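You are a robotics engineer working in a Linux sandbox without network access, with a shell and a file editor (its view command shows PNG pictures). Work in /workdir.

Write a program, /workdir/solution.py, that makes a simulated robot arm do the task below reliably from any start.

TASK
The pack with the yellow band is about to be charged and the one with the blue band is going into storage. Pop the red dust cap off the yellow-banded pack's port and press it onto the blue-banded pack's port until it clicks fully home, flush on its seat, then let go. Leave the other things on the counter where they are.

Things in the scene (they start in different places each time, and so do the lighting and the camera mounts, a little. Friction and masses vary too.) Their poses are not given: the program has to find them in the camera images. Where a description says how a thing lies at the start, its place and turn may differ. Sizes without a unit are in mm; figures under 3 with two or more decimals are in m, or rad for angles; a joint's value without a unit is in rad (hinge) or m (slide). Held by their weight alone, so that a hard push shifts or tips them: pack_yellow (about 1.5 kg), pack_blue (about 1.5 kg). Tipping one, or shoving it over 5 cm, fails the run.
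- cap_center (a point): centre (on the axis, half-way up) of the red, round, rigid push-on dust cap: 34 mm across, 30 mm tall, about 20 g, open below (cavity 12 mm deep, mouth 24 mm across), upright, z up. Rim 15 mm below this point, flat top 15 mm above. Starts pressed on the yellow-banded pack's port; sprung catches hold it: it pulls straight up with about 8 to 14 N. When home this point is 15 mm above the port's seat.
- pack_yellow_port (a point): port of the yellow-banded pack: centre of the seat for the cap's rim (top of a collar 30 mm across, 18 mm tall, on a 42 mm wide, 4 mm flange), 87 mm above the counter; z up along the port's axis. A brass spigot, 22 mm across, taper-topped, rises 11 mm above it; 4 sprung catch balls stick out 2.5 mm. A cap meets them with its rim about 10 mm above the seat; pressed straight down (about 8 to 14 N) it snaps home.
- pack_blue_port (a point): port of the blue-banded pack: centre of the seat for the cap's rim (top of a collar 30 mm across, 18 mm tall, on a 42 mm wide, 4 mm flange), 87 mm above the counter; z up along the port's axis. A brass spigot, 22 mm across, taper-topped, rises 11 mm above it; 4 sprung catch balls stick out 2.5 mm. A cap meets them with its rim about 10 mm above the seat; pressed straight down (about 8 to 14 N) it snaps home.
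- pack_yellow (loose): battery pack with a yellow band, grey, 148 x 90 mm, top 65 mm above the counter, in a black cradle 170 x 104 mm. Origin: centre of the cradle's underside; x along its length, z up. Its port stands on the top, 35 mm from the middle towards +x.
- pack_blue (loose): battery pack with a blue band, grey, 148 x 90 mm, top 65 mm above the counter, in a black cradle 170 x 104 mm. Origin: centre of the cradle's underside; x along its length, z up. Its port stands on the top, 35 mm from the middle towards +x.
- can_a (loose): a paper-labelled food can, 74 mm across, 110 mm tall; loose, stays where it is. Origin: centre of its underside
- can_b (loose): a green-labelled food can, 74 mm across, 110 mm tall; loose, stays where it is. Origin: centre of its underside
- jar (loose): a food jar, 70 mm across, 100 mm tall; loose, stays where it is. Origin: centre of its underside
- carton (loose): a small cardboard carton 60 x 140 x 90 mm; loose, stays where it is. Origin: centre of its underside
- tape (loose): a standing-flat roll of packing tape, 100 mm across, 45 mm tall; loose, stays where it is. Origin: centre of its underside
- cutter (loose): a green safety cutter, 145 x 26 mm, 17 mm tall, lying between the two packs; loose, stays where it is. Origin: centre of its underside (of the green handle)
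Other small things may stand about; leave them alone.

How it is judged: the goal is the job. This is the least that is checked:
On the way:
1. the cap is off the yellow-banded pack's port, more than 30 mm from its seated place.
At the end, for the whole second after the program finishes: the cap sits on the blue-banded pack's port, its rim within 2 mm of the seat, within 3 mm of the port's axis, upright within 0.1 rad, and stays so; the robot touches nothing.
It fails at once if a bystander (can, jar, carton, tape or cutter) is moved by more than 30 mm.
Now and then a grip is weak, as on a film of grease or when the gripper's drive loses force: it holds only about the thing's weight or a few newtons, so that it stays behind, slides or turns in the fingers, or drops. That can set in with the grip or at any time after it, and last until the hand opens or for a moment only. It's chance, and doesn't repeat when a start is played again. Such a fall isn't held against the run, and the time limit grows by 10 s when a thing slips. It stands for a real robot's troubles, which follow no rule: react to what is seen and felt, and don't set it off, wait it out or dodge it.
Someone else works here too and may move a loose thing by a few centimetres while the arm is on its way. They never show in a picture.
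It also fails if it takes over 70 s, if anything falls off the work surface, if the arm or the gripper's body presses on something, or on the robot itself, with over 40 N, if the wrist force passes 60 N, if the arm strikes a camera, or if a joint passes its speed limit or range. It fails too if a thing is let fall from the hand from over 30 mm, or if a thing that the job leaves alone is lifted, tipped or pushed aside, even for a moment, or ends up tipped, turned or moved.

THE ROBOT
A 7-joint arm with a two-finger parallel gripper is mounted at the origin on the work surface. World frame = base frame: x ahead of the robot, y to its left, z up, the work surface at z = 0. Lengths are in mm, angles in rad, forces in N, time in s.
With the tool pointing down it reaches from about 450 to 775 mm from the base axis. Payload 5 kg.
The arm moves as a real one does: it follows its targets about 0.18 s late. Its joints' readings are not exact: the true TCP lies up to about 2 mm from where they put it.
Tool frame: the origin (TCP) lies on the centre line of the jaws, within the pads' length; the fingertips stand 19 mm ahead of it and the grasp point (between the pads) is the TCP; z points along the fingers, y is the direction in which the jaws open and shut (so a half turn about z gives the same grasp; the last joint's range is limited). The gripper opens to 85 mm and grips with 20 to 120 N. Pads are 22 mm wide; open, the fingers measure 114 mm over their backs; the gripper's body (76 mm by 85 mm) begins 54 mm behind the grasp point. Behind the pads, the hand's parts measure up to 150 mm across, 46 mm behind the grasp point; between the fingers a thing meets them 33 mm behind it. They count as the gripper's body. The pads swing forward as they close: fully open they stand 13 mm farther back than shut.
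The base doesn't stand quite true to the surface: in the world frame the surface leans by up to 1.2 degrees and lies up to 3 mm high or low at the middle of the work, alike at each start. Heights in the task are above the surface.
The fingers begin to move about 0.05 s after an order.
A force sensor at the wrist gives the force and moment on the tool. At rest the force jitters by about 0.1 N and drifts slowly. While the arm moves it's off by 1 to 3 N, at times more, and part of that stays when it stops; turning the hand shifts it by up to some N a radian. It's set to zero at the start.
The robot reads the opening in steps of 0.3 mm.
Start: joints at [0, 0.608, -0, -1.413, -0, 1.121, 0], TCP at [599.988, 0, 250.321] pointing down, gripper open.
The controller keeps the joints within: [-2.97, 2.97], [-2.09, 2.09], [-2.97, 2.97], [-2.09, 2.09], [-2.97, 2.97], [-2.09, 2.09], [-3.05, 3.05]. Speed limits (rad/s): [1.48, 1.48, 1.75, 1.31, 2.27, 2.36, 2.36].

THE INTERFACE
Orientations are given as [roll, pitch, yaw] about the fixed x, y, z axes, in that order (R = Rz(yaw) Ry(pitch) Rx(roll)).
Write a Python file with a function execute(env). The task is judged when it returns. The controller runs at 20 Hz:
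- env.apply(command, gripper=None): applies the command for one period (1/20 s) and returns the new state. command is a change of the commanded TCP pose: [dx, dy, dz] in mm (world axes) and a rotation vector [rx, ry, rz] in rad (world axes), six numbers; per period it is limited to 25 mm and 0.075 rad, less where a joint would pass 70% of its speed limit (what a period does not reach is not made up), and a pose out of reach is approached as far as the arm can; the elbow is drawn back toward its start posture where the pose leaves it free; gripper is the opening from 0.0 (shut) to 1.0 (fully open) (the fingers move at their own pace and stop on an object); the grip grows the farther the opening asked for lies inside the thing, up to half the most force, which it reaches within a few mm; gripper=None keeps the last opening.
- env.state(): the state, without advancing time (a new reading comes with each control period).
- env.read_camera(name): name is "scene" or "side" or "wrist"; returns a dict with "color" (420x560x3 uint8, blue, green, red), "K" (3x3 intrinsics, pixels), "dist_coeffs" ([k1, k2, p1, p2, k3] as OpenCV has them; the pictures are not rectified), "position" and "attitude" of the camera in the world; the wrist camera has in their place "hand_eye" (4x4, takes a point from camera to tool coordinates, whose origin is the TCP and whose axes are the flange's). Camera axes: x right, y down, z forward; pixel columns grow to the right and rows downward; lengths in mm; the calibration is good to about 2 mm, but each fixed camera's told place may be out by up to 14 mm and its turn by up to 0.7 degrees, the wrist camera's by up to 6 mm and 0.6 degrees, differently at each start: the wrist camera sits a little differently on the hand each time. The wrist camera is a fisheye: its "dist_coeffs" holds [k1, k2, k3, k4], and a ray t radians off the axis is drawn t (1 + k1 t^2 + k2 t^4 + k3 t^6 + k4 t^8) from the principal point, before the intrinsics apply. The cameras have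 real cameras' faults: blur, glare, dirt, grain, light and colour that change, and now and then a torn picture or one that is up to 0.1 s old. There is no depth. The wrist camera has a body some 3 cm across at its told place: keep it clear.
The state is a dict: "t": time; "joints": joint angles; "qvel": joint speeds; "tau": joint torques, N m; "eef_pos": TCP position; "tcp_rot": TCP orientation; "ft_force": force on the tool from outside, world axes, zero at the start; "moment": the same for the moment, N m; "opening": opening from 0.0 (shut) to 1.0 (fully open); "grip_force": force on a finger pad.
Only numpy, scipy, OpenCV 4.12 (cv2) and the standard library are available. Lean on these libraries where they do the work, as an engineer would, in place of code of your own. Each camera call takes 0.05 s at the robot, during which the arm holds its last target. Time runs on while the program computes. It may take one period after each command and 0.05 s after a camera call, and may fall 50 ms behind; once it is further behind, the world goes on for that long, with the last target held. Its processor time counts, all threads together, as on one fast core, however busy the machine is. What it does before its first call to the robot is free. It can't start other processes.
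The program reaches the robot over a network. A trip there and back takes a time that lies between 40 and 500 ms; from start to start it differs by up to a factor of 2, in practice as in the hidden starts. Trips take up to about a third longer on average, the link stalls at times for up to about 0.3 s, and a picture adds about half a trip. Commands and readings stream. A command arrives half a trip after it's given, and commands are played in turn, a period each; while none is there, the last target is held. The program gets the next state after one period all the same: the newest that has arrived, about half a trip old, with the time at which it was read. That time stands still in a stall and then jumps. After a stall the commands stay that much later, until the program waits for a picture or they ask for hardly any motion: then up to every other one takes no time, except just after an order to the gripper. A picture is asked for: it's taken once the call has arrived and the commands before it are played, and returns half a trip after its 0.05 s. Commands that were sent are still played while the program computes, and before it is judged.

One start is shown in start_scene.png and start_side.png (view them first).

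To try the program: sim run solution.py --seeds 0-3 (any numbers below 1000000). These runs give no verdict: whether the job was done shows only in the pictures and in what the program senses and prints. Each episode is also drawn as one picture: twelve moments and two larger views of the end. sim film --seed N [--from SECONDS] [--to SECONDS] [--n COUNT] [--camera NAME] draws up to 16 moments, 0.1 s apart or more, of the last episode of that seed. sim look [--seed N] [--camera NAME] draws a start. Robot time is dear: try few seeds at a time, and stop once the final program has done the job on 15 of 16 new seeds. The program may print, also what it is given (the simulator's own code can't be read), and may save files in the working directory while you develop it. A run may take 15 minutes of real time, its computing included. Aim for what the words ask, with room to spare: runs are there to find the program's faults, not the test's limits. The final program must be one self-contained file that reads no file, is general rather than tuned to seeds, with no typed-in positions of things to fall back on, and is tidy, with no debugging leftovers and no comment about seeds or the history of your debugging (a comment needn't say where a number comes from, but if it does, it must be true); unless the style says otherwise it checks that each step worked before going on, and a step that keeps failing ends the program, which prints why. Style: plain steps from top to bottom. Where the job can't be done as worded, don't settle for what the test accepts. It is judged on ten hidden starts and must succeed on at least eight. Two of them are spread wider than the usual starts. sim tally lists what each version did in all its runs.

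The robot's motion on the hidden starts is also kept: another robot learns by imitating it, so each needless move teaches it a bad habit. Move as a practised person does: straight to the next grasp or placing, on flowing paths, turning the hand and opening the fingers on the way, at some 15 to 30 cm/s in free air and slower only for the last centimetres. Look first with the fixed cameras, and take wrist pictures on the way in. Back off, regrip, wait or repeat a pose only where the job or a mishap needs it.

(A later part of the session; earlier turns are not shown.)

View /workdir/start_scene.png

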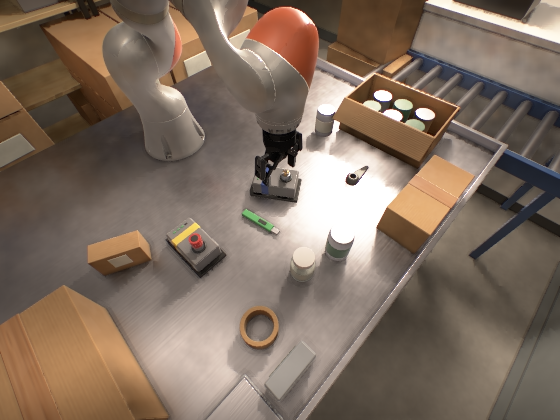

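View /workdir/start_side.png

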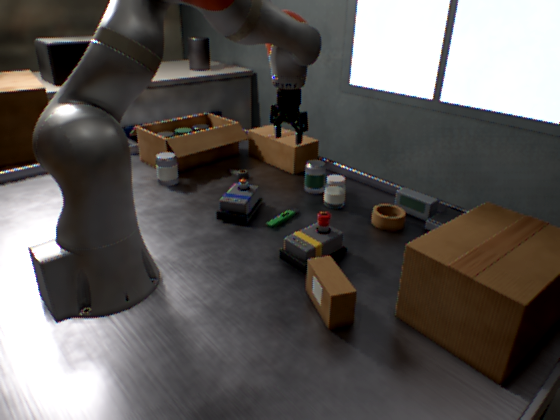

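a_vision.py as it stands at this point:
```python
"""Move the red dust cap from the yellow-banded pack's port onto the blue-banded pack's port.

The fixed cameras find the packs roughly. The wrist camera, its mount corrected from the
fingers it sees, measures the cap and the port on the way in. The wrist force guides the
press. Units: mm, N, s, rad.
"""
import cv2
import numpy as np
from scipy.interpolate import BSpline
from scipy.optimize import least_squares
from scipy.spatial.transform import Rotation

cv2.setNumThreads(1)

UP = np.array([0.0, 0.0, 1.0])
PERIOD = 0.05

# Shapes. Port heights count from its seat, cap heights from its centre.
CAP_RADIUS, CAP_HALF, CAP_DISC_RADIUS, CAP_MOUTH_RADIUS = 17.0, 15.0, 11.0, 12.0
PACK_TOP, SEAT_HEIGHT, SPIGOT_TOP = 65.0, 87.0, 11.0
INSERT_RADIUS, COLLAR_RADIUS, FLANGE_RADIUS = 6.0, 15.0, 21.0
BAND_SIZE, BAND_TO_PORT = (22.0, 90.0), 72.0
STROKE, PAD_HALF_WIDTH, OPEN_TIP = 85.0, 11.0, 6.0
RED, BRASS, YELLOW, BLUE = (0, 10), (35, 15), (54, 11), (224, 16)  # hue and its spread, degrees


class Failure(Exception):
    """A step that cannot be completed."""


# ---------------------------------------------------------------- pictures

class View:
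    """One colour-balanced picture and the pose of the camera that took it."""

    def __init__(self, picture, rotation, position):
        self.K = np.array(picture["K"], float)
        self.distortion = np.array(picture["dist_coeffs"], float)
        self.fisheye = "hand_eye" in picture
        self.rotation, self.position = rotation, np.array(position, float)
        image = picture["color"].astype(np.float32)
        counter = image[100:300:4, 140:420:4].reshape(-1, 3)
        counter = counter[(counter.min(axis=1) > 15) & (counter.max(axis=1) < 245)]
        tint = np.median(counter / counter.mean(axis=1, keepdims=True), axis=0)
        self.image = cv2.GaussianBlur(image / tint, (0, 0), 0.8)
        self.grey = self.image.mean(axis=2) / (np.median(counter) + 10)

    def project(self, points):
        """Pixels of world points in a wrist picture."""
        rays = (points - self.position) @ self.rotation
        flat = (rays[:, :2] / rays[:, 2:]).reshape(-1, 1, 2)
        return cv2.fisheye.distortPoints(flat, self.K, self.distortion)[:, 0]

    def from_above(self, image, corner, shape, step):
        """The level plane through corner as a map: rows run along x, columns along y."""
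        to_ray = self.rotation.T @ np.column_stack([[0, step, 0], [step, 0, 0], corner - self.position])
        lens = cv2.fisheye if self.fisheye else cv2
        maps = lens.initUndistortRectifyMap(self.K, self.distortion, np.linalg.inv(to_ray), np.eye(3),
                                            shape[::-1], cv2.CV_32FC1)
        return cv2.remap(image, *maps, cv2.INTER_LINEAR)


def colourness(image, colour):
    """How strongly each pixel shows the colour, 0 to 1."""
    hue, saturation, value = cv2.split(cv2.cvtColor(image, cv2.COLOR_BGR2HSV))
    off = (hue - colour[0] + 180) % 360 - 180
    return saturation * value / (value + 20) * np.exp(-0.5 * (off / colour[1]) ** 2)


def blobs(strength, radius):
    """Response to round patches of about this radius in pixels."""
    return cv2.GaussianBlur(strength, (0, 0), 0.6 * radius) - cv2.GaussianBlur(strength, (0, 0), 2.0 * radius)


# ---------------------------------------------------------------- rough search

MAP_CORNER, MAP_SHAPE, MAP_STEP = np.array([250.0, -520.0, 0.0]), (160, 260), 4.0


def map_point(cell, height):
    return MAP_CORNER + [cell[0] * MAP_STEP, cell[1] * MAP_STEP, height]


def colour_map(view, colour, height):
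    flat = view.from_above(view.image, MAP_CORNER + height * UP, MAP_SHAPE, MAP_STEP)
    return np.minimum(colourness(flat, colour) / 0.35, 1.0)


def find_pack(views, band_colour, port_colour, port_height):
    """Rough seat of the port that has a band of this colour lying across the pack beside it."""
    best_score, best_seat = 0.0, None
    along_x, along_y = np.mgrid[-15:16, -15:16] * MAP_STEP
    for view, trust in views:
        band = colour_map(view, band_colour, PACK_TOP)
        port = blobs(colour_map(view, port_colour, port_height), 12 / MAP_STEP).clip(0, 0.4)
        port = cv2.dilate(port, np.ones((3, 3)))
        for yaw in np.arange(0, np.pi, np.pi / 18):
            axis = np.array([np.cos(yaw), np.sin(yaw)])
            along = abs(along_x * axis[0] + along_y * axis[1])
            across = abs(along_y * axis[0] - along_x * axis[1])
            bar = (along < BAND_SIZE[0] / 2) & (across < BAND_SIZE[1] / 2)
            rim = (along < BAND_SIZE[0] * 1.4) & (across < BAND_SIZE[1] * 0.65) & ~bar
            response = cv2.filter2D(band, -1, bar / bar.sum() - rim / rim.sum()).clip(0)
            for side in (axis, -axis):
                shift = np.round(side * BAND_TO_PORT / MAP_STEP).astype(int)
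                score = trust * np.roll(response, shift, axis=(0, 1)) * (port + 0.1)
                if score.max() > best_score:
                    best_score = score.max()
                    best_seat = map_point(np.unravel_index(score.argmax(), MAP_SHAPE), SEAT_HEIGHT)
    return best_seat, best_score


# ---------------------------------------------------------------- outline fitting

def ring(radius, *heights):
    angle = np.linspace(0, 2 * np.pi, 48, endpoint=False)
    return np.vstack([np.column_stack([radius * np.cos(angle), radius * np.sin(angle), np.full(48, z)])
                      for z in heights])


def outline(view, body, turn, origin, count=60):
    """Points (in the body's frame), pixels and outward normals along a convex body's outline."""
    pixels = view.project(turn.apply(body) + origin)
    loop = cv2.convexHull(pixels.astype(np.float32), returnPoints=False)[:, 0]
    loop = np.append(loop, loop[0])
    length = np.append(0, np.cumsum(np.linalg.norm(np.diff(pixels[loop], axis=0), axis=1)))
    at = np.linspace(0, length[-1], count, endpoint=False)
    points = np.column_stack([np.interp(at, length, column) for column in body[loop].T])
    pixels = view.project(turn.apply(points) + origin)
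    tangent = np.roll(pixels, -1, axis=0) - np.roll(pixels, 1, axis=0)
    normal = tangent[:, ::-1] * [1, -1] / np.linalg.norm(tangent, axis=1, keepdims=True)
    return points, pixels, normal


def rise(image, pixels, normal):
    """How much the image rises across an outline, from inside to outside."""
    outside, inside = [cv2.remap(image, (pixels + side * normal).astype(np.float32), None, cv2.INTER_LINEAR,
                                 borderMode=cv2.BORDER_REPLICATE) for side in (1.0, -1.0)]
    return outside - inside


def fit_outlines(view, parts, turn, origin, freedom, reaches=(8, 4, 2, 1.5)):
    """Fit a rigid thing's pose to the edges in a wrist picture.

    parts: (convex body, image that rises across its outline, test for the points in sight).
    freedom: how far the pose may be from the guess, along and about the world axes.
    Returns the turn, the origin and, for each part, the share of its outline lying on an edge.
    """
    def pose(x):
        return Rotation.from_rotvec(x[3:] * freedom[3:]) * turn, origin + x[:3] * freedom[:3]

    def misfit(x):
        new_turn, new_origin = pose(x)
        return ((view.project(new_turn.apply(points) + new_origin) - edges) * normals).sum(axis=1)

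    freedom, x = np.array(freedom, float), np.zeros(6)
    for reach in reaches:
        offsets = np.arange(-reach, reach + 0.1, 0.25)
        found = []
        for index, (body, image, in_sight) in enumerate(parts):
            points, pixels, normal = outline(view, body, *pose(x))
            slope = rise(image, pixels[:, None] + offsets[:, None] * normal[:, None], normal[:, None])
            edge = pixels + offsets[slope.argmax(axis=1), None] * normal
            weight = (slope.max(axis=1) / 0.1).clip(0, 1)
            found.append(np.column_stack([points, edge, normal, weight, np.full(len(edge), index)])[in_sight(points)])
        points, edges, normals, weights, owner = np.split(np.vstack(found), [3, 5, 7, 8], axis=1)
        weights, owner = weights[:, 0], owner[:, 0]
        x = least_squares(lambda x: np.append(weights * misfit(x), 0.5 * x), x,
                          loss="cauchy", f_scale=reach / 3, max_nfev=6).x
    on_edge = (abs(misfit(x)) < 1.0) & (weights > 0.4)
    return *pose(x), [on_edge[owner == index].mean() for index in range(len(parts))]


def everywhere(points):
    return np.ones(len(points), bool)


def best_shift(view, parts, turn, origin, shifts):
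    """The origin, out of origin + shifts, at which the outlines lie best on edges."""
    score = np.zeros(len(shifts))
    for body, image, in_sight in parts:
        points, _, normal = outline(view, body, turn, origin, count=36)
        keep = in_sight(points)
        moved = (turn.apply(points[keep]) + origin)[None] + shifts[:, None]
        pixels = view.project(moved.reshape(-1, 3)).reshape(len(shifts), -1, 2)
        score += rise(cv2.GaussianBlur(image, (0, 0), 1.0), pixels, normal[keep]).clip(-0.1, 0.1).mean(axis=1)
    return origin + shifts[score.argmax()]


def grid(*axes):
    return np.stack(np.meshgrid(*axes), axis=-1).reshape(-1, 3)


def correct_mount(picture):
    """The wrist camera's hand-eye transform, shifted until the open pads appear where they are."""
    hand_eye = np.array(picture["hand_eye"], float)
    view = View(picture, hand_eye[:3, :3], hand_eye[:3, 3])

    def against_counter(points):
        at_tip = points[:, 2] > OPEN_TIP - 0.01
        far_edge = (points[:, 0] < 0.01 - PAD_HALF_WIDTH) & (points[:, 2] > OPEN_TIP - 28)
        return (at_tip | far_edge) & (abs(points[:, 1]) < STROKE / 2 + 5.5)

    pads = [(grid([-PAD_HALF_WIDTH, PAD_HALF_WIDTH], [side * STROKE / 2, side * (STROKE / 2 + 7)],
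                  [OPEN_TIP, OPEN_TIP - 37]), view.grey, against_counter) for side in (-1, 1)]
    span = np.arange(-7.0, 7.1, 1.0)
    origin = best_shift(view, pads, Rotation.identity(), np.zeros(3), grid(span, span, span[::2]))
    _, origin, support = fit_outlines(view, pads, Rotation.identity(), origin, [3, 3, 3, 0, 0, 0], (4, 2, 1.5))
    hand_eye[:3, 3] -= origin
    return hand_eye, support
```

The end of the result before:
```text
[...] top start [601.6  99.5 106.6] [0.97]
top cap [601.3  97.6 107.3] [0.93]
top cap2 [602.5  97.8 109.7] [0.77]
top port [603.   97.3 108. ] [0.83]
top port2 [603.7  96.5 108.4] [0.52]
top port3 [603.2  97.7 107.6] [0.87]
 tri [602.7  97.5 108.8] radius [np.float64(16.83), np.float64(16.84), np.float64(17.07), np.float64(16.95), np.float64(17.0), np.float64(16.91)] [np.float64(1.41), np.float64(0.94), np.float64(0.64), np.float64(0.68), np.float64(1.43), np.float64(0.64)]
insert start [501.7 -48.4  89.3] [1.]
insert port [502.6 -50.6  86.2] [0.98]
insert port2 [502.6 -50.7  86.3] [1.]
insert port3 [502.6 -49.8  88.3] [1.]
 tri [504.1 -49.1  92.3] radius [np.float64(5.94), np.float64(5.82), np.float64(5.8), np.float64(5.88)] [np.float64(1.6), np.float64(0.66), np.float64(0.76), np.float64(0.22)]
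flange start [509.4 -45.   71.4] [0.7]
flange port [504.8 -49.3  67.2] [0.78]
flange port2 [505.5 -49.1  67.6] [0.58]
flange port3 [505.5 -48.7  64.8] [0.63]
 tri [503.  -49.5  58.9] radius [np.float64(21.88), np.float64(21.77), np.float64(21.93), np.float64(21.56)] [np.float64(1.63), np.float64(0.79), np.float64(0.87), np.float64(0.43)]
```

```bash
cd /workdir; sed -i 's/17.0, 15.0, 11.0, 12.0/17.0, 15.0, 10.5, 12.0/' a_vision.py; cat > b_find.py <<'E'


# ---------------------------------------------------------------- close measurement

UPRIGHT = Rotation.identity()
CAP_BODY = ring(CAP_RADIUS, -CAP_HALF, CAP_HALF)
CAP_DISC = ring(CAP_DISC_RADIUS, CAP_HALF)
FLANGE = ring(FLANGE_RADIUS, -22, -18)
INSERT = ring(INSERT_RADIUS, SPIGOT_TOP)


def redness(view):
    blue, green, red = cv2.split(view.image)
    excess = red - green - 0.7 * (green - blue).clip(0)
    return excess / (red + 20)


def measure_cap(view, guess, search=90):
    corner = guess + [-search, -search, 0]
    flat = view.from_above(colourness(view.image, RED), corner, (search, search), 2.0)
    response = blobs(flat, CAP_RADIUS / 2.0)
    centre = corner + np.append(np.unravel_index(response.argmax(), response.shape), 0) * 2.0
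    red = redness(view)
    parts = [(CAP_BODY, -red, everywhere), (CAP_DISC, red, everywhere)]
    span = np.arange(-12, 12.1, 1.5)
    centre = best_shift(view, parts, UPRIGHT, centre, grid(span, span, [0]))
    _, centre, support = fit_outlines(view, parts, UPRIGHT, centre, [5, 5, 5, 0, 0, 0])
    return centre, support


def measure_port(view, guess, search=70):
    parts = [(INSERT, view.grey, everywhere), (FLANGE, view.grey, everywhere)]
    span = np.arange(-search, search + 0.1, 1.5)
    seat = best_shift(view, parts, UPRIGHT, guess, grid(span, span, [0]))
    _, seat, support = fit_outlines(view, parts, UPRIGHT, seat, [5, 5, 5, 0, 0, 0], (4, 3, 2, 1.5))
    return seat, support
E
cat > c_probe.py <<'E'
import pickle,os,time
def execute(env):
    log=[];pics=[]
    s=env.state(); cmd=s['eef_pos'].copy()
    def step(p,g=None):
        nonlocal cmd
        s=env.apply(list(p-cmd)+[0,0,0],g); cmd=np.array(p,float); log.append((cmd.copy(),s)); return s
    def go(p,T,g=None):
        a=cmd.copy();n=int(T*20)
        for i in range(1,n+1):
            u=i/n; step(a+(np.array(p)-a)*(3*u*u-2*u**3),g)
    def pic(tag,wait=6):
        for i in range(wait): step(cmd)
        p=env.read_camera('wrist');s=env.state(); pics.append((tag,p,s))
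        if tag=='start': return p
        R=Rotation.from_euler('xyz',s['tcp_rot']).as_matrix();return View(p,R@H[:3,:3],s['eef_pos']+R@H[:3,3])
    sc=env.read_camera('scene')
    H,sup=correct_mount(pic('start',0)); v=pic('s2',0)
    vs=[(View(sc,Rotation.from_euler('xyz',sc['attitude']).as_matrix(),sc['position']),1),(v,1)]
    cap=find_pack(vs,YELLOW,RED,108)[0]+15*UP;port=find_pack(vs,BLUE,BRASS,93)[0]
    print(H[:3,3],cap,port)
    go(cap+[-25,0,65],1.3,.75)
    cap,sup=measure_cap(pic('cap'),cap);print('cap',cap,sup)
    go(cap+[0,0,40],.5);go(cap+[0,0,2],.6); pic('atcap')
    n0=len(log)
    for i in range(14): step(cmd,.25)
    pic('held',0)
    go(cap+[0,0,30],1.5)
    n1=len(log)
    go(cap+[0,0,65],.5)
    go(port+[-25,0,80],1.5)
    port,sup=measure_port(pic('port'),port);print('port',port,sup)
    go(port+[0,0,38],.8)
    for i in range(6): step(cmd)
    f0=log[-1][1]['ft_force'];n2=len(log)
    for i in range(140):
        s=step(cmd-[0,0,.25])
        if s['ft_force'][2]-f0[2]>22: break
    pic('pressed')
    go(cmd+[0,0,1],.2)
    for i in range(8): step(cmd,.7)
    n3=len(log)
    go(cmd+[0,0,50],.7)
    print('cap',measure_cap(pic('end'),port+15*UP))
    pickle.dump((log,pics,(n0,n1,n2,n3)),open('data/p3_%d.pkl'%len([f for f in os.listdir('data') if f[:2]=='p3']),'wb'))
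E
cat a_vision.py b_find.py c_probe.py > probe3.py; sim run probe3.py --seeds 0; cat > show3.py <<'E'
import pickle,sys,numpy as np,cv2
np.set_printoptions(suppress=True,precision=2)
log,pics,n=pickle.load(open('data/p3_%s.pkl'%sys.argv[1],'rb'))
for c,s in log[n[0]:n[1]]+log[n[2]:n[3]]: print('%.2f'%s['t'],'%.2f'%c[2],s['eef_pos'],s['ft_force'],s['moment'],'%.1f %.0f'%(s['opening']*85,s['grip_force']))
im=[p['color'] for t,p,s in pics[2:]]
cv2.imwrite('v.png',np.vstack([np.hstack(im[i*3:i*3+3]) for i in range(2)]))
E
python3 show3.py 0
```

View /workdir/v.png

```text
seed 0: stopped at 17.00 s: the force at the wrist passed 60 N (17.0 s, 0.33 s of it while the program computed)
  peaks (forces smoothed over 0.04 s; joint_speed as a share of its limit): {'wrist_N': 60.64, 'joint_speed': 0.29}
  printed:
    [  79.86468428  -25.74210517 -119.49810697] [614.  92. 102.] [514. -40.  87.]
    cap [600.67682011  97.86325357  91.58236395] [np.float64(0.7166666666666667), np.float64(0.55)]
    port [503.80130079 -49.80896914  81.01106613] [np.float64(1.0), np.float64(0.65)]
seed 0 drawn, picture: /workdir/pics/film_4_0.png
1 run
Traceback (most recent call last):
  File "/workdir/show3.py", line 3, in <module>
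    log,pics,n=pickle.load(open('data/p3_%s.pkl'%sys.argv[1],'rb'))
                           ~~~~^^^^^^^^^^^^^^^^^^^^^^^^^^^^^^^^^^^
FileNotFoundError: [Errno 2] No such file or directory: 'data/p3_0.pkl'
```

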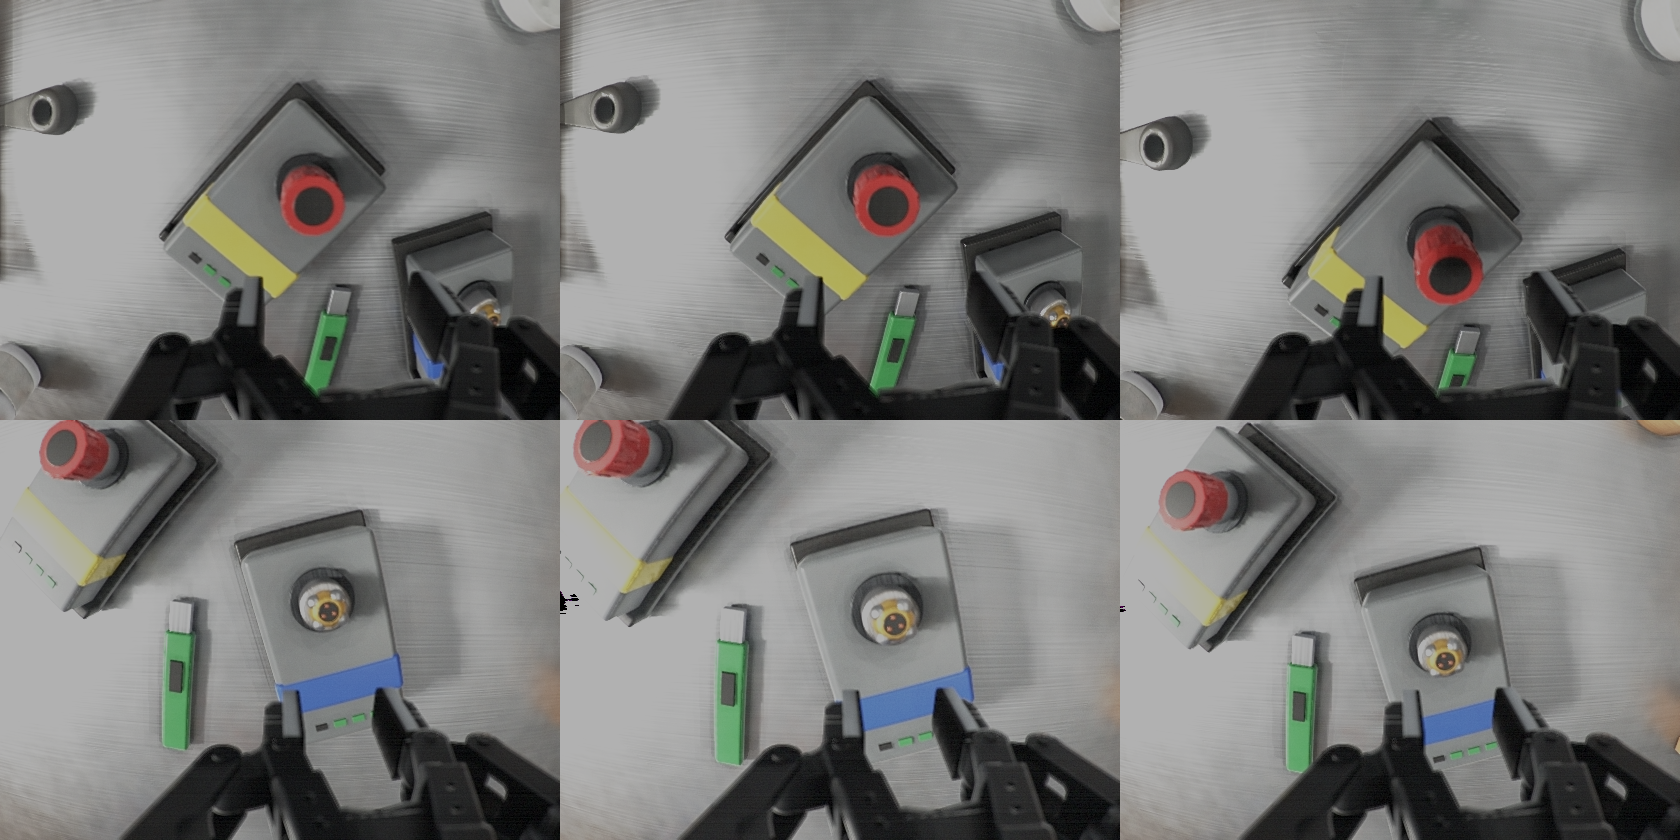

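```bash
cd /workdir; sim film --seed 0 --from 13 --to 17 --n 12 --camera wrist
```

View /workdir/pics/film_4_0.png

```text
picture: /workdir/pics/part_0_0.png
```

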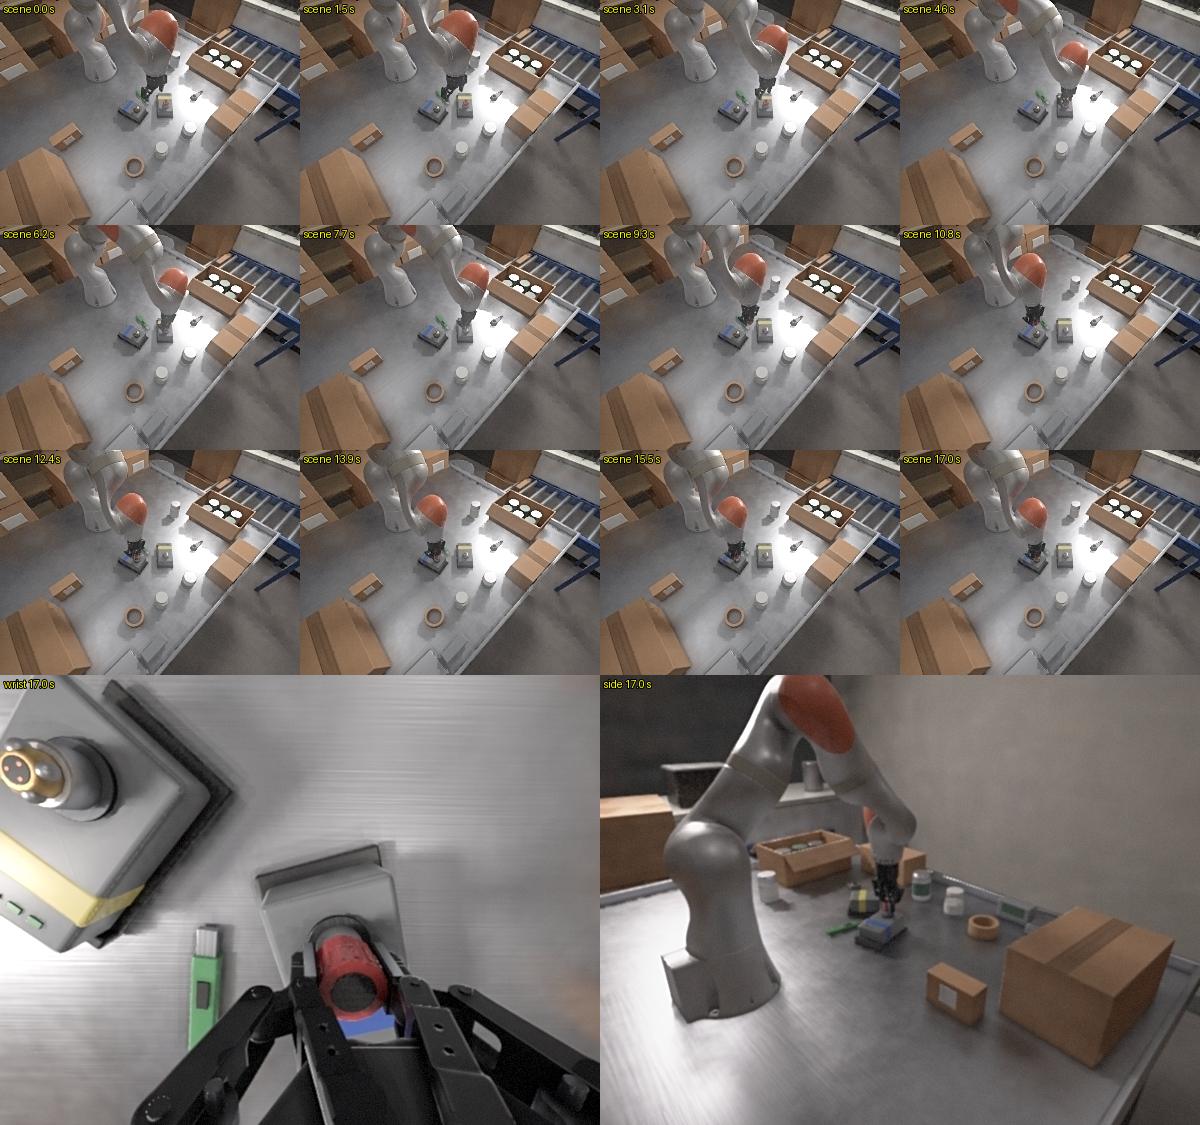

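```bash
cd /workdir; python3 - <<'E'
s=open('c_probe.py').read()
s=s.replace("for i in range(140):\n        s=step(cmd-[0,0,.25])","for i in range(240):\n        s=step(cmd-[0,0,.125])\n        if i%5==0 and i>100: pickle.dump((log,[],(n0,n1,n2,len(log))),open('data/tmp.pkl','wb'))").replace("port+[0,0,38]","port+[0,0,33]").replace(">22",">18")
open('c_probe.py','w').write(s)
E
cat a_vision.py b_find.py c_probe.py > probe3.py; sim run probe3.py --seeds 0; python3 show3.py 0
```

View /workdir/v.png

```text
seed 0: ran (21.96 s, 0.39 s of it while the program computed)
  peaks (forces smoothed over 0.04 s; joint_speed as a share of its limit): {'wrist_N': 53.82, 'joint_speed': 0.29}
  printed:
    [  79.86468428  -25.74210517 -119.49810697] [614.  92. 102.] [514. -40.  87.]
    cap [600.58895561  97.8816918   91.39432918] [np.float64(0.6666666666666666), np.float64(0.5833333333333334)]
    port [503.62648128 -50.04591581  80.9401391 ] [np.float64(1.0), np.float64(0.6166666666666667)]
    cap (array([502.30622241, -50.16335913,  91.32696856]), [np.float64(0.6666666666666666), np.float64(0.9166666666666666)])
seed 0 drawn, picture: /workdir/pics/film_5_0.png
1 run
5.17 93.39 [600.58  97.87  93.48] [-0.5  -0.33 -0.24] [-0.    0.01  0.  ] 63.7 0
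5.21 93.39 [600.58  97.88  93.45] [-0.37 -0.04 -0.19] [-0.    0.01  0.  ] 63.7 0
5.28 93.39 [600.58  97.88  93.42] [-0.26 -0.01 -0.11] [-0.    0.01  0.  ] 63.7 0
5.34 93.39 [600.58  97.88  93.41] [-0.33 -0.05  0.02] [-0.    0.02  0.  ] 63.7 0
5.39 93.39 [600.58  97.88  93.4 ] [-0.42  0.07 -0.05] [ 0.    0.01 -0.  ] 63.7 0
5.43 93.39 [600.58  97.88  93.4 ] [-0.31  0.14 -0.28] [-0.    0.01 -0.  ] 61.3 0
5.48 93.39 [600.59  97.88  93.4 ] [-0.31  0.06 -0.16] [0.   0.01 0.01] 54.4 0
5.53 93.39 [600.58  97.88  93.39] [-0.33 -0.05 -0.31] [-0.    0.01  0.01] 46.9 0
5.59 93.39 [600.59  97.88  93.4 ] [-0.56  0.04 -0.22] [-0.    0.01  0.01] 38.3 0
5.64 93.39 [600.63  97.86  93.49] [-2.55 -0.97  9.53] [-0.28  0.43 -0.01] 32.4 59
5.68 93.39 [600.67  97.85  93.58] [-1.6  -0.63  6.28] [-0.16  0.27  0.  ] 32.4 59
5.73 93.39 [600.66  97.86  93.58] [-1.62 -0.7   6.4 ] [-0.17  0.28  0.  ] 32.4 59
5.74 93.39 [600.66  97.85  93.58] [-1.51 -0.61  6.11] [-0.18  0.27  0.  ] 32.4 59
5.79 93.39 [600.67  97.85  93.59] [-1.59 -0.85  6.28] [-0.17  0.26 -0.  ] 32.4 59
6.24 93.49 [600.67  97.85  93.58] [-1.77 -0.43  5.96] [-0.18  0.27  0.  ] 32.4 59
6.29 93.75 [600.67  97.85  93.58] [-1.7  -0.84  6.01] [-0.18  0.27  0.  ] 32.4 59
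6.32 94.18 [600.67  97.85  93.58] [-1.58 -0.72  5.94] [-0.17  0.27 -0.  ] 32.4 59
6.37 94.75 [600.66  97.85  93.58] [-1.71 -0.73  6.08] [-0.17  0.27 -0.  ] 32.4 59
6.45 95.47 [600.67  97.86  93.58] [-1.71 -0.62  6.06] [-0.17  0.28 -0.  ] 32.4 59
6.52 96.31 [600.66  97.85  93.59] [-1.53 -0.72  5.25] [-0.17  0.24  0.  ] 32.4 59
6.56 97.26 [600.63  97.85  93.61] [-1.28 -0.84  3.39] [-0.17  0.19 -0.  ] 32.4 59
6.61 98.31 [600.63  97.84  93.65] [-0.44 -0.7   0.94] [-0.19  0.05  0.  ] 32.4 59
6.66 99.44 [600.6   97.8   93.73] [ 0.08 -1.06 -1.29] [-0.24 -0.02  0.  ] 32.4 59
6.71 100.65 [600.55  97.78  93.94] [-0.03 -0.95 -1.94] [-0.23 -0.    0.  ] 32.4 59
6.76 101.93 [600.51  97.76  94.29] [-0.25 -1.22 -3.47] [-0.26 -0.01  0.  ] 32.4 60
6.81 103.25 [600.47  97.73  94.77] [ 0.25 -2.03 -6.16] [-0.35 -0.08  0.  ] 32.4 60
6.86 104.61 [600.43  97.7   95.34] [ 0.67 -1.32 -8.43] [-0.25 -0.17  0.01] 32.4 60
6.91 106.00 [600.38  97.73  96.06] [ 0.3  -0.23 -9.25] [-0.14 -0.14 -0.01] 32.4 60
6.97 107.39 [600.36  97.75  97.07] [ 0.63 -0.98 -9.09] [-0.2  -0.21 -0.01] 32.4 60
7.02 108.79 [600.43  97.75  98.19] [ 0.15 -1.04 -6.06] [-0.22 -0.11 -0.02] 32.4 61
7.07 110.18 [600.47  97.76  99.33] [-0.12 -1.   -2.19] [-0.23 -0.07 -0.01] 32.4 61
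7.10 111.54 [600.53  97.77 100.19] [ 0.01 -0.55  1.01] [-0.24 -0.04  0.  ] 32.4 61
7.15 112.86 [600.59  97.78 101.48] [-0.06 -0.68  1.86] [-0.24 -0.   -0.  ] 32.4 61
7.20 114.14 [600.62  97.79 102.8 ] [-0.06  0.49 -0.52] [0.01 0.   0.  ] 32.4 61
7.25 115.35 [600.59  97.85 104.09] [-0.12  0.34 -1.35] [-0.01  0.    0.  ] 32.4 61
7.31 116.48 [600.58  97.88 105.66] [ 0.14 -0.04 -0.63] [-0.01  0.   -0.  ] 32.4 61
7.37 117.53 [600.58  97.88 107.25] [-0.    0.24 -0.5 ] [ 0.    0.01 -0.  ] 32.4 61
7.42 118.48 [600.59  97.88 108.59] [-0.59  0.1  -0.43] [-0.01  0.    0.  ] 32.4 61
7.45 119.32 [600.59  97.88 109.43] [-0.02  0.18 -0.7 ] [-0.02  0.   -0.  ] 32.4 61
7.50 120.03 [600.59  97.88 110.66] [ 0.09  0.27 -0.26] [ 0.01 -0.01 -0.01] 32.4 61
7.53 120.61 [600.59  97.88 111.28] [ 0.28  0.54 -0.52] [ 0.01 -0.01 -0.  ] 32.4 61
7.58 121.04 [600.59  97.88 112.52] [ 0.23  0.54 -0.89] [0.01 0.   0.01] 32.4 61
7.66 121.30 [600.59  97.88 114.52] [-0.07  0.26 -0.6 ] [ 0.01 -0.    0.  ] 32.4 61
7.70 121.39 [600.59  97.88 115.46] [-0.07  0.48 -0.77] [ 0.  0. -0.] 32.4 61
11.61 113.82 [502.7  -49.45 117.08] [-0.52 -0.12 -0.54] [0. 0. 0.] 32.4 59
11.67 113.69 [503.07 -49.71 115.7 ] [-0.2  -0.31 -0.39] [ 0. -0. -0.] 32.4 59
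11.71 113.57 [503.25 -49.83 115.1 ] [ 0.03 -0.03 -0.27] [ 0.   -0.01 -0.01] 32.4 59
11.75 113.44 [503.37 -49.91 114.69] [ 0.19 -0.41 -0.37] [ 0. -0.  0.] 32.4 59
11.82 113.32 [503.49 -49.97 114.31] [ 0.07 -0.06 -0.54] [0. 0. 0.] 32.4 59
11.87 113.19 [503.54 -50.   114.16] [-0.2  -0.04 -0.4 ] [ 0. -0. -0.] 32.4 59
11.91 113.07 [503.56 -50.02 114.06] [ 0.27  0.02 -0.3 ] [ 0.   -0.01 -0.  ] 32.4 59
11.97 112.94 [503.59 -50.03 113.91] [ 0.34 -0.14 -0.51] [ 0.   -0.01 -0.  ] 32.4 59
12.03 112.82 [503.6  -50.04 113.8 ] [ 0.14 -0.16 -0.69] [-0.01 -0.    0.  ] 32.4 59
12.07 112.69 [503.6  -50.04 113.7 ] [ 0.4  -0.12 -0.5 ] [ 0.   -0.01  0.01] 32.4 59
12.11 112.57 [503.61 -50.05 113.61] [ 0.26  0.03 -0.35] [-0. -0.  0.] 32.4 59
12.16 112.44 [503.61 -50.05 113.48] [ 0.17  0.28 -0.51] [ 0.01 -0.01 -0.01] 32.4 59
12.19 112.32 [503.62 -50.05 113.4 ] [ 0.17  0.07 -0.59] [ 0. -0. -0.] 32.4 59
12.23 112.19 [503.61 -50.05 113.3 ] [ 0.13  0.29 -0.42] [ 0.01 -0.   -0.  ] 32.4 59
12.32 112.07 [503.61 -50.04 113.09] [ 0.    0.36 -0.51] [0.01 0.01 0.  ] 32.4 59
12.38 111.94 [503.62 -50.05 112.95] [-0.23  0.47 -0.48] [0.01 0.01 0.  ] 32.4 59
12.43 111.82 [503.61 -50.05 112.82] [-0.19  0.49 -0.52] [0.01 0.01 0.  ] 32.4 59
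12.45 111.69 [503.62 -50.05 112.76] [-0.37  0.3  -0.14] [0.01 0.   0.  ] 32.4 59
12.50 111.57 [503.62 -50.05 112.64] [ 0.15  0.41 -0.22] [ 0.01  0.   -0.01] 32.4 59
12.57 111.44 [503.62 -50.04 112.45] [ 0.07  0.47 -0.1 ] [ 0.01 -0.    0.  ] 32.4 59
12.62 111.32 [503.61 -50.05 112.32] [ 0.03  0.36 -0.27] [0.01 0.   0.  ] 32.4 59
12.68 111.19 [503.61 -50.05 112.2 ] [-0.02  0.28 -0.4 ] [ 0.01  0.   -0.01] 32.4 59
12.68 111.07 [503.61 -50.05 112.2 ] [-0.02  0.28 -0.4 ] [ 0.01  0.   -0.01] 32.4 59
12.72 110.94 [503.62 -50.04 112.09] [-0.06  0.41 -0.5 ] [ 0.01  0.   -0.  ] 32.4 59
12.82 110.82 [503.62 -50.05 111.82] [ 0.24  0.48 -0.29] [ 0.02 -0.01  0.  ] 32.4 59
12.86 110.69 [503.61 -50.05 111.74] [ 0.08  0.35 -0.37] [ 0.02 -0.01 -0.  ] 32.4 59
12.91 110.57 [503.61 -50.05 111.61] [ 0.09  0.18 -0.32] [ 0.01 -0.   -0.  ] 32.4 59
12.96 110.44 [503.61 -50.05 111.49] [0.25 0.12 0.01] [ 0.01 -0.    0.  ] 32.4 59
13.02 110.32 [503.61 -50.05 111.34] [ 0.44  0.04 -0.26] [ 0.   -0.01  0.  ] 32.4 59
13.07 110.19 [503.62 -50.05 111.22] [ 0.46  0.29 -0.15] [ 0.01 -0.01 -0.  ] 32.4 59
13.12 110.07 [503.61 -50.04 111.07] [0.14 0.17 0.01] [ 0.01 -0.    0.  ] 32.4 59
13.16 109.94 [503.61 -50.05 110.99] [ 0.21  0.12 -0.09] [ 0.01 -0.01 -0.  ] 32.4 59
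13.21 109.82 [503.62 -50.05 110.87] [ 0.19  0.07 -0.05] [ 0.01 -0.01 -0.  ] 32.4 59
13.24 109.69 [503.62 -50.05 110.78] [ 0.03  0.09 -0.18] [ 0.01 -0.   -0.  ] 32.4 59
13.29 109.57 [503.62 -50.05 110.66] [-0.07 -0.02 -0.27] [-0. -0. -0.] 32.4 59
13.32 109.44 [503.62 -50.05 110.57] [-0.15 -0.24 -0.3 ] [-0.    0.01  0.  ] 32.4 59
13.37 109.32 [503.62 -50.06 110.47] [-0.25  0.07 -0.19] [0.01 0.01 0.  ] 32.4 59
13.47 109.19 [503.61 -50.05 110.2 ] [-0.63  0.11 -0.12] [ 0.    0.02 -0.  ] 32.4 59
13.51 109.07 [503.61 -50.05 110.12] [-0.49  0.32 -0.1 ] [0.01 0.01 0.01] 32.4 59
13.56 108.94 [503.62 -50.06 110.01] [-0.53  0.16 -0.15] [0.01 0.01 0.  ] 32.4 59
13.59 108.82 [503.61 -50.05 109.93] [-0.33  0.15 -0.25] [0.   0.01 0.01] 32.4 59
13.64 108.69 [503.61 -50.06 109.81] [-0.37 -0.12 -0.52] [-0.    0.02  0.  ] 32.4 59
13.71 108.57 [503.62 -50.05 109.65] [-0.32 -0.07 -0.2 ] [-0.    0.02  0.  ] 32.4 59
13.76 108.44 [503.62 -50.05 109.53] [-0.16  0.02 -0.3 ] [-0.    0.01  0.  ] 32.4 59
13.81 108.32 [503.62 -50.05 109.4 ] [-0.41 -0.01 -0.04] [-0.01  0.    0.  ] 32.4 59
13.88 108.19 [503.62 -50.06 109.21] [-0.39  0.16  0.36] [-0.02  0.01  0.01] 32.4 59
13.93 108.07 [503.63 -50.06 109.07] [-0.35 -0.21  0.8 ] [-0.05  0.02  0.01] 32.4 59
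13.97 107.94 [503.64 -50.07 108.95] [-0.74 -0.11  1.25] [-0.06  0.03  0.  ] 32.4 59
13.97 107.82 [503.64 -50.06 108.92] [-0.84 -0.07  1.49] [-0.07  0.03  0.  ] 32.4 59
14.03 107.69 [503.65 -50.08 108.8 ] [-0.53 -0.12  1.7 ] [-0.08  0.03  0.01] 32.4 59
14.11 107.57 [503.68 -50.09 108.61] [-0.58 -0.08  3.15] [-0.11  0.05  0.  ] 32.4 60
14.18 107.44 [503.7  -50.1  108.48] [-0.69 -0.17  4.06] [-0.15  0.06 -0.  ] 32.4 60
14.21 107.32 [503.71 -50.1  108.41] [-0.57 -0.4   4.77] [-0.15  0.07  0.  ] 32.4 60
14.24 107.19 [503.72 -50.1  108.35] [-0.72 -0.38  5.21] [-0.15  0.09 -0.  ] 32.4 60
14.29 107.07 [503.74 -50.11 108.24] [-0.78 -0.17  5.92] [-0.15  0.09 -0.  ] 32.4 60
14.37 106.94 [503.77 -50.12 108.09] [-0.96 -0.39  6.91] [-0.15  0.1  -0.  ] 32.4 60
14.42 106.82 [503.78 -50.12 107.98] [-0.77 -0.38  7.58] [-0.17  0.12 -0.  ] 32.4 60
14.47 106.69 [503.79 -50.11 107.88] [-0.78 -0.66  7.83] [-0.18  0.12  0.  ] 32.4 60
14.53 106.57 [503.8  -50.12 107.78] [-0.97 -0.66  8.44] [-0.18  0.13 -0.01] 32.4 60
14.55 106.44 [503.8  -50.12 107.73] [-0.99 -0.72  8.18] [-0.18  0.13 -0.  ] 32.4 60
14.60 106.32 [503.81 -50.12 107.62] [-0.99 -0.59  8.46] [-0.18  0.15 -0.01] 32.4 60
14.68 106.19 [503.81 -50.13 107.45] [-0.91 -0.71  8.48] [-0.19  0.15 -0.01] 32.4 60
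14.71 106.07 [503.81 -50.13 107.37] [-1.05 -0.75  8.41] [-0.2   0.16 -0.  ] 32.4 60
14.76 105.94 [503.81 -50.13 107.23] [-0.92 -0.82  8.48] [-0.2   0.15 -0.01] 32.4 60
14.82 105.82 [503.8  -50.13 107.05] [-1.03 -0.79  8.55] [-0.21  0.15 -0.01] 32.4 60
14.88 105.69 [503.79 -50.13 106.87] [-0.83 -1.    8.38] [-0.22  0.15 -0.01] 32.4 60
14.93 105.57 [503.79 -50.13 106.73] [-0.79 -1.01  8.4 ] [-0.2   0.17 -0.02] 32.4 60
14.97 105.44 [503.79 -50.13 106.62] [-0.93 -0.95  7.65] [-0.22  0.15 -0.01] 32.4 60
15.02 105.32 [503.77 -50.13 106.48] [-1.08 -1.04  6.93] [-0.2   0.14 -0.01] 32.4 60
15.04 105.19 [503.76 -50.13 106.41] [-1.27 -0.91  6.92] [-0.22  0.17 -0.  ] 32.4 60
15.09 105.07 [503.75 -50.13 106.29] [-1.33 -0.77  6.1 ] [-0.22  0.18 -0.01] 32.4 60
15.14 104.94 [503.74 -50.13 106.18] [-1.18 -0.78  6.23] [-0.22  0.14 -0.01] 32.4 60
15.22 104.82 [503.74 -50.13 105.98] [-0.98 -0.97  7.1 ] [-0.21  0.16 -0.01] 32.4 60
15.28 104.69 [503.73 -50.13 105.81] [-0.82 -1.07  5.64] [-0.23  0.15 -0.01] 32.4 60
15.32 104.57 [503.72 -50.13 105.65] [-0.9  -1.03  5.08] [-0.22  0.14 -0.01] 32.4 60
15.38 104.44 [503.71 -50.13 105.51] [-0.81 -1.27  4.74] [-0.23  0.14 -0.01] 32.4 60
15.43 104.32 [503.7  -50.13 105.37] [-0.61 -1.13  5.19] [-0.23  0.12 -0.01] 32.4 60
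15.46 104.19 [503.69 -50.13 105.28] [-0.58 -0.93  3.78] [-0.23  0.11 -0.01] 32.4 60
15.51 104.07 [503.7  -50.13 105.15] [-1.16 -1.21  4.13] [-0.23  0.2  -0.01] 32.4 60
15.53 103.94 [503.69 -50.13 105.08] [-0.95 -1.22  3.41] [-0.23  0.11 -0.01] 32.4 60
15.58 103.82 [503.7  -50.13 104.97] [-0.95 -1.35  3.68] [-0.23  0.17 -0.01] 32.4 60
15.67 103.69 [503.69 -50.13 104.75] [-0.31 -1.16  3.24] [-0.23  0.09 -0.02] 32.4 60
15.72 103.57 [503.68 -50.13 104.62] [-0.25 -0.96  2.95] [-0.22  0.08 -0.02] 32.4 60
15.77 103.44 [503.66 -50.13 104.48] [-0.29 -1.1   3.37] [-0.23  0.08 -0.02] 32.4 60
15.82 103.32 [503.65 -50.13 104.35] [-0.43 -1.02  2.78] [-0.23  0.09 -0.01] 32.4 60
15.87 103.19 [503.65 -50.13 104.22] [-0.45 -0.63  1.42] [-0.21  0.09 -0.01] 32.4 60
15.92 103.07 [503.66 -50.12 104.1 ] [-0.74 -0.74  3.03] [-0.21  0.18 -0.  ] 32.4 60
15.97 102.94 [503.65 -50.12 103.97] [-0.71 -0.55  2.03] [-0.22  0.14 -0.02] 32.4 60
16.02 102.82 [503.64 -50.13 103.83] [-0.72 -0.69  1.26] [-0.23  0.09 -0.01] 32.4 60
16.07 102.69 [503.63 -50.12 103.7 ] [-0.38 -0.85  0.14] [-0.21  0.11 -0.01] 32.4 60
16.12 102.57 [503.62 -50.12 103.57] [-0.31 -0.66 -0.11] [-0.21  0.08 -0.01] 32.4 59
16.18 102.44 [503.6  -50.12 103.45] [-0.63 -0.69  0.34] [-0.21  0.08 -0.01] 32.4 59
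16.23 102.32 [503.6  -50.12 103.34] [-0.67 -0.73  0.34] [-0.21  0.13 -0.01] 32.4 60
16.27 102.19 [503.61 -50.12 103.21] [-0.49 -0.83  0.24] [-0.22  0.12 -0.01] 32.4 59
16.31 102.07 [503.6  -50.13 103.1 ] [-0.55 -1.14 -0.19] [-0.22  0.08 -0.01] 32.4 59
16.35 101.94 [503.58 -50.12 102.96] [-0.52 -0.91 -1.12] [-0.22  0.06 -0.01] 32.4 59
16.40 101.82 [503.57 -50.11 102.8 ] [-0.92 -0.99 -2.14] [-0.21  0.05 -0.01] 32.4 60
16.40 101.69 [503.57 -50.11 102.8 ] [-0.92 -0.99 -2.14] [-0.21  0.05 -0.01] 32.4 60
16.48 101.57 [503.56 -50.11 102.6 ] [-0.4  -0.61 -2.32] [-0.21  0.04 -0.01] 32.4 60
16.52 101.44 [503.56 -50.11 102.47] [-0.36 -0.6  -1.38] [-0.21  0.06 -0.01] 32.4 60
16.58 101.32 [503.55 -50.12 102.32] [-0.38 -0.7  -1.83] [-0.21  0.06 -0.01] 32.4 60
16.68 101.19 [503.53 -50.11 102.09] [-0.39 -0.54 -2.81] [-0.2   0.05 -0.  ] 32.4 60
16.72 101.07 [503.53 -50.11 101.99] [-0.61 -0.24 -3.11] [-0.19  0.06 -0.01] 32.4 60
16.77 100.94 [503.52 -50.11 101.84] [-0.54 -0.71 -3.31] [-0.19  0.05 -0.01] 32.4 60
16.82 100.82 [503.52 -50.1  101.71] [-0.25 -0.52 -3.27] [-0.18  0.06 -0.01] 32.4 60
16.87 100.69 [503.51 -50.1  101.58] [-0.11 -0.58 -3.47] [-0.18  0.03  0.  ] 32.4 60
16.89 100.57 [503.52 -50.1  101.52] [-0.   -0.83 -3.28] [-0.18  0.05 -0.01] 32.4 60
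16.94 100.44 [503.51 -50.1  101.39] [-0.3  -0.85 -3.57] [-0.18  0.03 -0.01] 32.4 60
17.02 100.32 [503.52 -50.09 101.21] [-0.2  -0.71 -3.  ] [-0.16  0.05 -0.  ] 32.4 60
17.07 100.19 [503.52 -50.1  101.08] [-0.23 -0.88 -2.57] [-0.16  0.05 -0.  ] 32.4 60
17.12 100.07 [503.52 -50.09 100.96] [-0.25 -0.58 -2.09] [-0.16  0.06 -0.01] 32.4 60
17.16 99.94 [503.53 -50.1  100.86] [-0.52 -0.57 -1.84] [-0.16  0.07 -0.  ] 32.4 60
17.22 99.82 [503.54 -50.09 100.73] [-0.4  -0.55 -1.69] [-0.14  0.07 -0.  ] 32.4 60
17.27 99.69 [503.54 -50.09 100.61] [-0.4  -0.49 -1.38] [-0.12  0.07 -0.  ] 32.4 60
17.32 99.57 [503.56 -50.08 100.47] [-0.49 -0.38 -1.16] [-0.1   0.06 -0.  ] 32.4 60
17.37 99.44 [503.57 -50.08 100.38] [-0.37 -0.44 -0.83] [-0.09  0.05 -0.  ] 32.4 60
17.42 99.32 [503.58 -50.07 100.26] [-0.38 -0.46 -0.87] [-0.06  0.04 -0.  ] 32.4 60
17.44 99.19 [503.58 -50.07 100.2 ] [-0.36 -0.57 -0.73] [-0.06  0.04 -0.  ] 32.4 60
17.49 99.07 [503.59 -50.06 100.08] [-0.28 -0.56 -0.68] [-0.05  0.03 -0.01] 32.4 60
17.54 98.94 [503.6  -50.05  99.96] [-0.26 -0.4  -0.5 ] [-0.03  0.02  0.  ] 32.4 60
17.59 98.82 [503.61 -50.05  99.86] [-0.35 -0.15 -0.69] [-0.02  0.02  0.  ] 32.4 60
17.66 98.69 [503.61 -50.05  99.73] [-1.63 -0.08  3.02] [-0.03  0.21 -0.  ] 32.4 60
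17.72 98.57 [503.61 -50.05  99.66] [-3.01  0.41  7.5 ] [-0.01  0.44 -0.01] 32.4 61
17.77 98.44 [503.63 -50.04  99.62] [-4.03  0.25 11.57] [ 0.01  0.64 -0.01] 32.4 61
17.81 98.32 [503.64 -50.05  99.57] [-4.76  0.52 14.89] [ 0.03  0.81 -0.01] 32.4 61
17.88 98.19 [503.66 -50.04  99.52] [-6.15  0.71 20.41] [0.06 1.09 0.  ] 32.4 62
17.93 98.19 [503.68 -50.05  99.47] [-7.2   0.92 24.65] [0.08 1.28 0.  ] 32.4 62
17.97 98.19 [503.69 -50.05  99.44] [-8.08  0.84 28.17] [0.11 1.45 0.  ] 32.4 62
18.01 98.19 [503.71 -50.05  99.4 ] [-8.89  0.99 31.8 ] [0.13 1.62 0.01] 32.4 63
18.06 98.19 [503.73 -50.05  99.35] [-9.76  1.1  35.63] [ 0.15  1.81 -0.  ] 32.4 63
18.12 98.19 [503.75 -50.05  99.31] [-10.79   1.44  40.17] [0.18 2.02 0.  ] 32.4 63
18.17 98.19 [503.77 -50.05  99.27] [-11.78   1.61  43.88] [0.21 2.2  0.  ] 32.4 63
18.62 98.35 [503.82 -50.05  99.18] [-14.13   1.51  51.79] [ 0.25  2.62 -0.01] 32.4 64
18.67 98.69 [503.82 -50.05  99.18] [-14.18   1.59  51.67] [0.24 2.62 0.  ] 32.4 64
18.72 99.03 [503.82 -50.05  99.18] [-14.08   1.6   51.77] [ 0.25  2.62 -0.  ] 32.4 64
18.75 99.19 [503.82 -50.05  99.18] [-14.01   1.6   51.65] [ 0.25  2.62 -0.01] 32.4 64
18.80 99.19 [503.82 -50.05  99.18] [-14.07   1.57  51.43] [ 0.25  2.63 -0.01] 32.4 64
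18.87 99.19 [503.81 -50.05  99.2 ] [-13.7    1.55  50.13] [ 0.24  2.58 -0.  ] 32.4 64
18.90 99.19 [503.78 -50.05  99.22] [-13.33   1.44  47.36] [ 0.23  2.51 -0.  ] 32.4 64
18.95 99.19 [503.76 -50.04  99.28] [-11.93   1.33  41.56] [ 0.2   2.25 -0.01] 32.4 64
19.02 99.19 [503.71 -50.04  99.4 ] [-9.46  0.8  31.28] [ 0.16  1.77 -0.  ] 32.4 63
19.07 99.19 [503.77 -50.06  99.22] [-0.09 -0.39 -0.41] [-0.02 -0.01 -0.  ] 36.9 0
19.12 99.19 [503.68 -50.05  99.08] [-0.08 -0.04  0.04] [ 0.  0. -0.] 44.2 0
19.16 99.19 [503.64 -50.05  99.08] [-0.13 -0.06 -0.07] [-0. -0.  0.] 50.3 0
```

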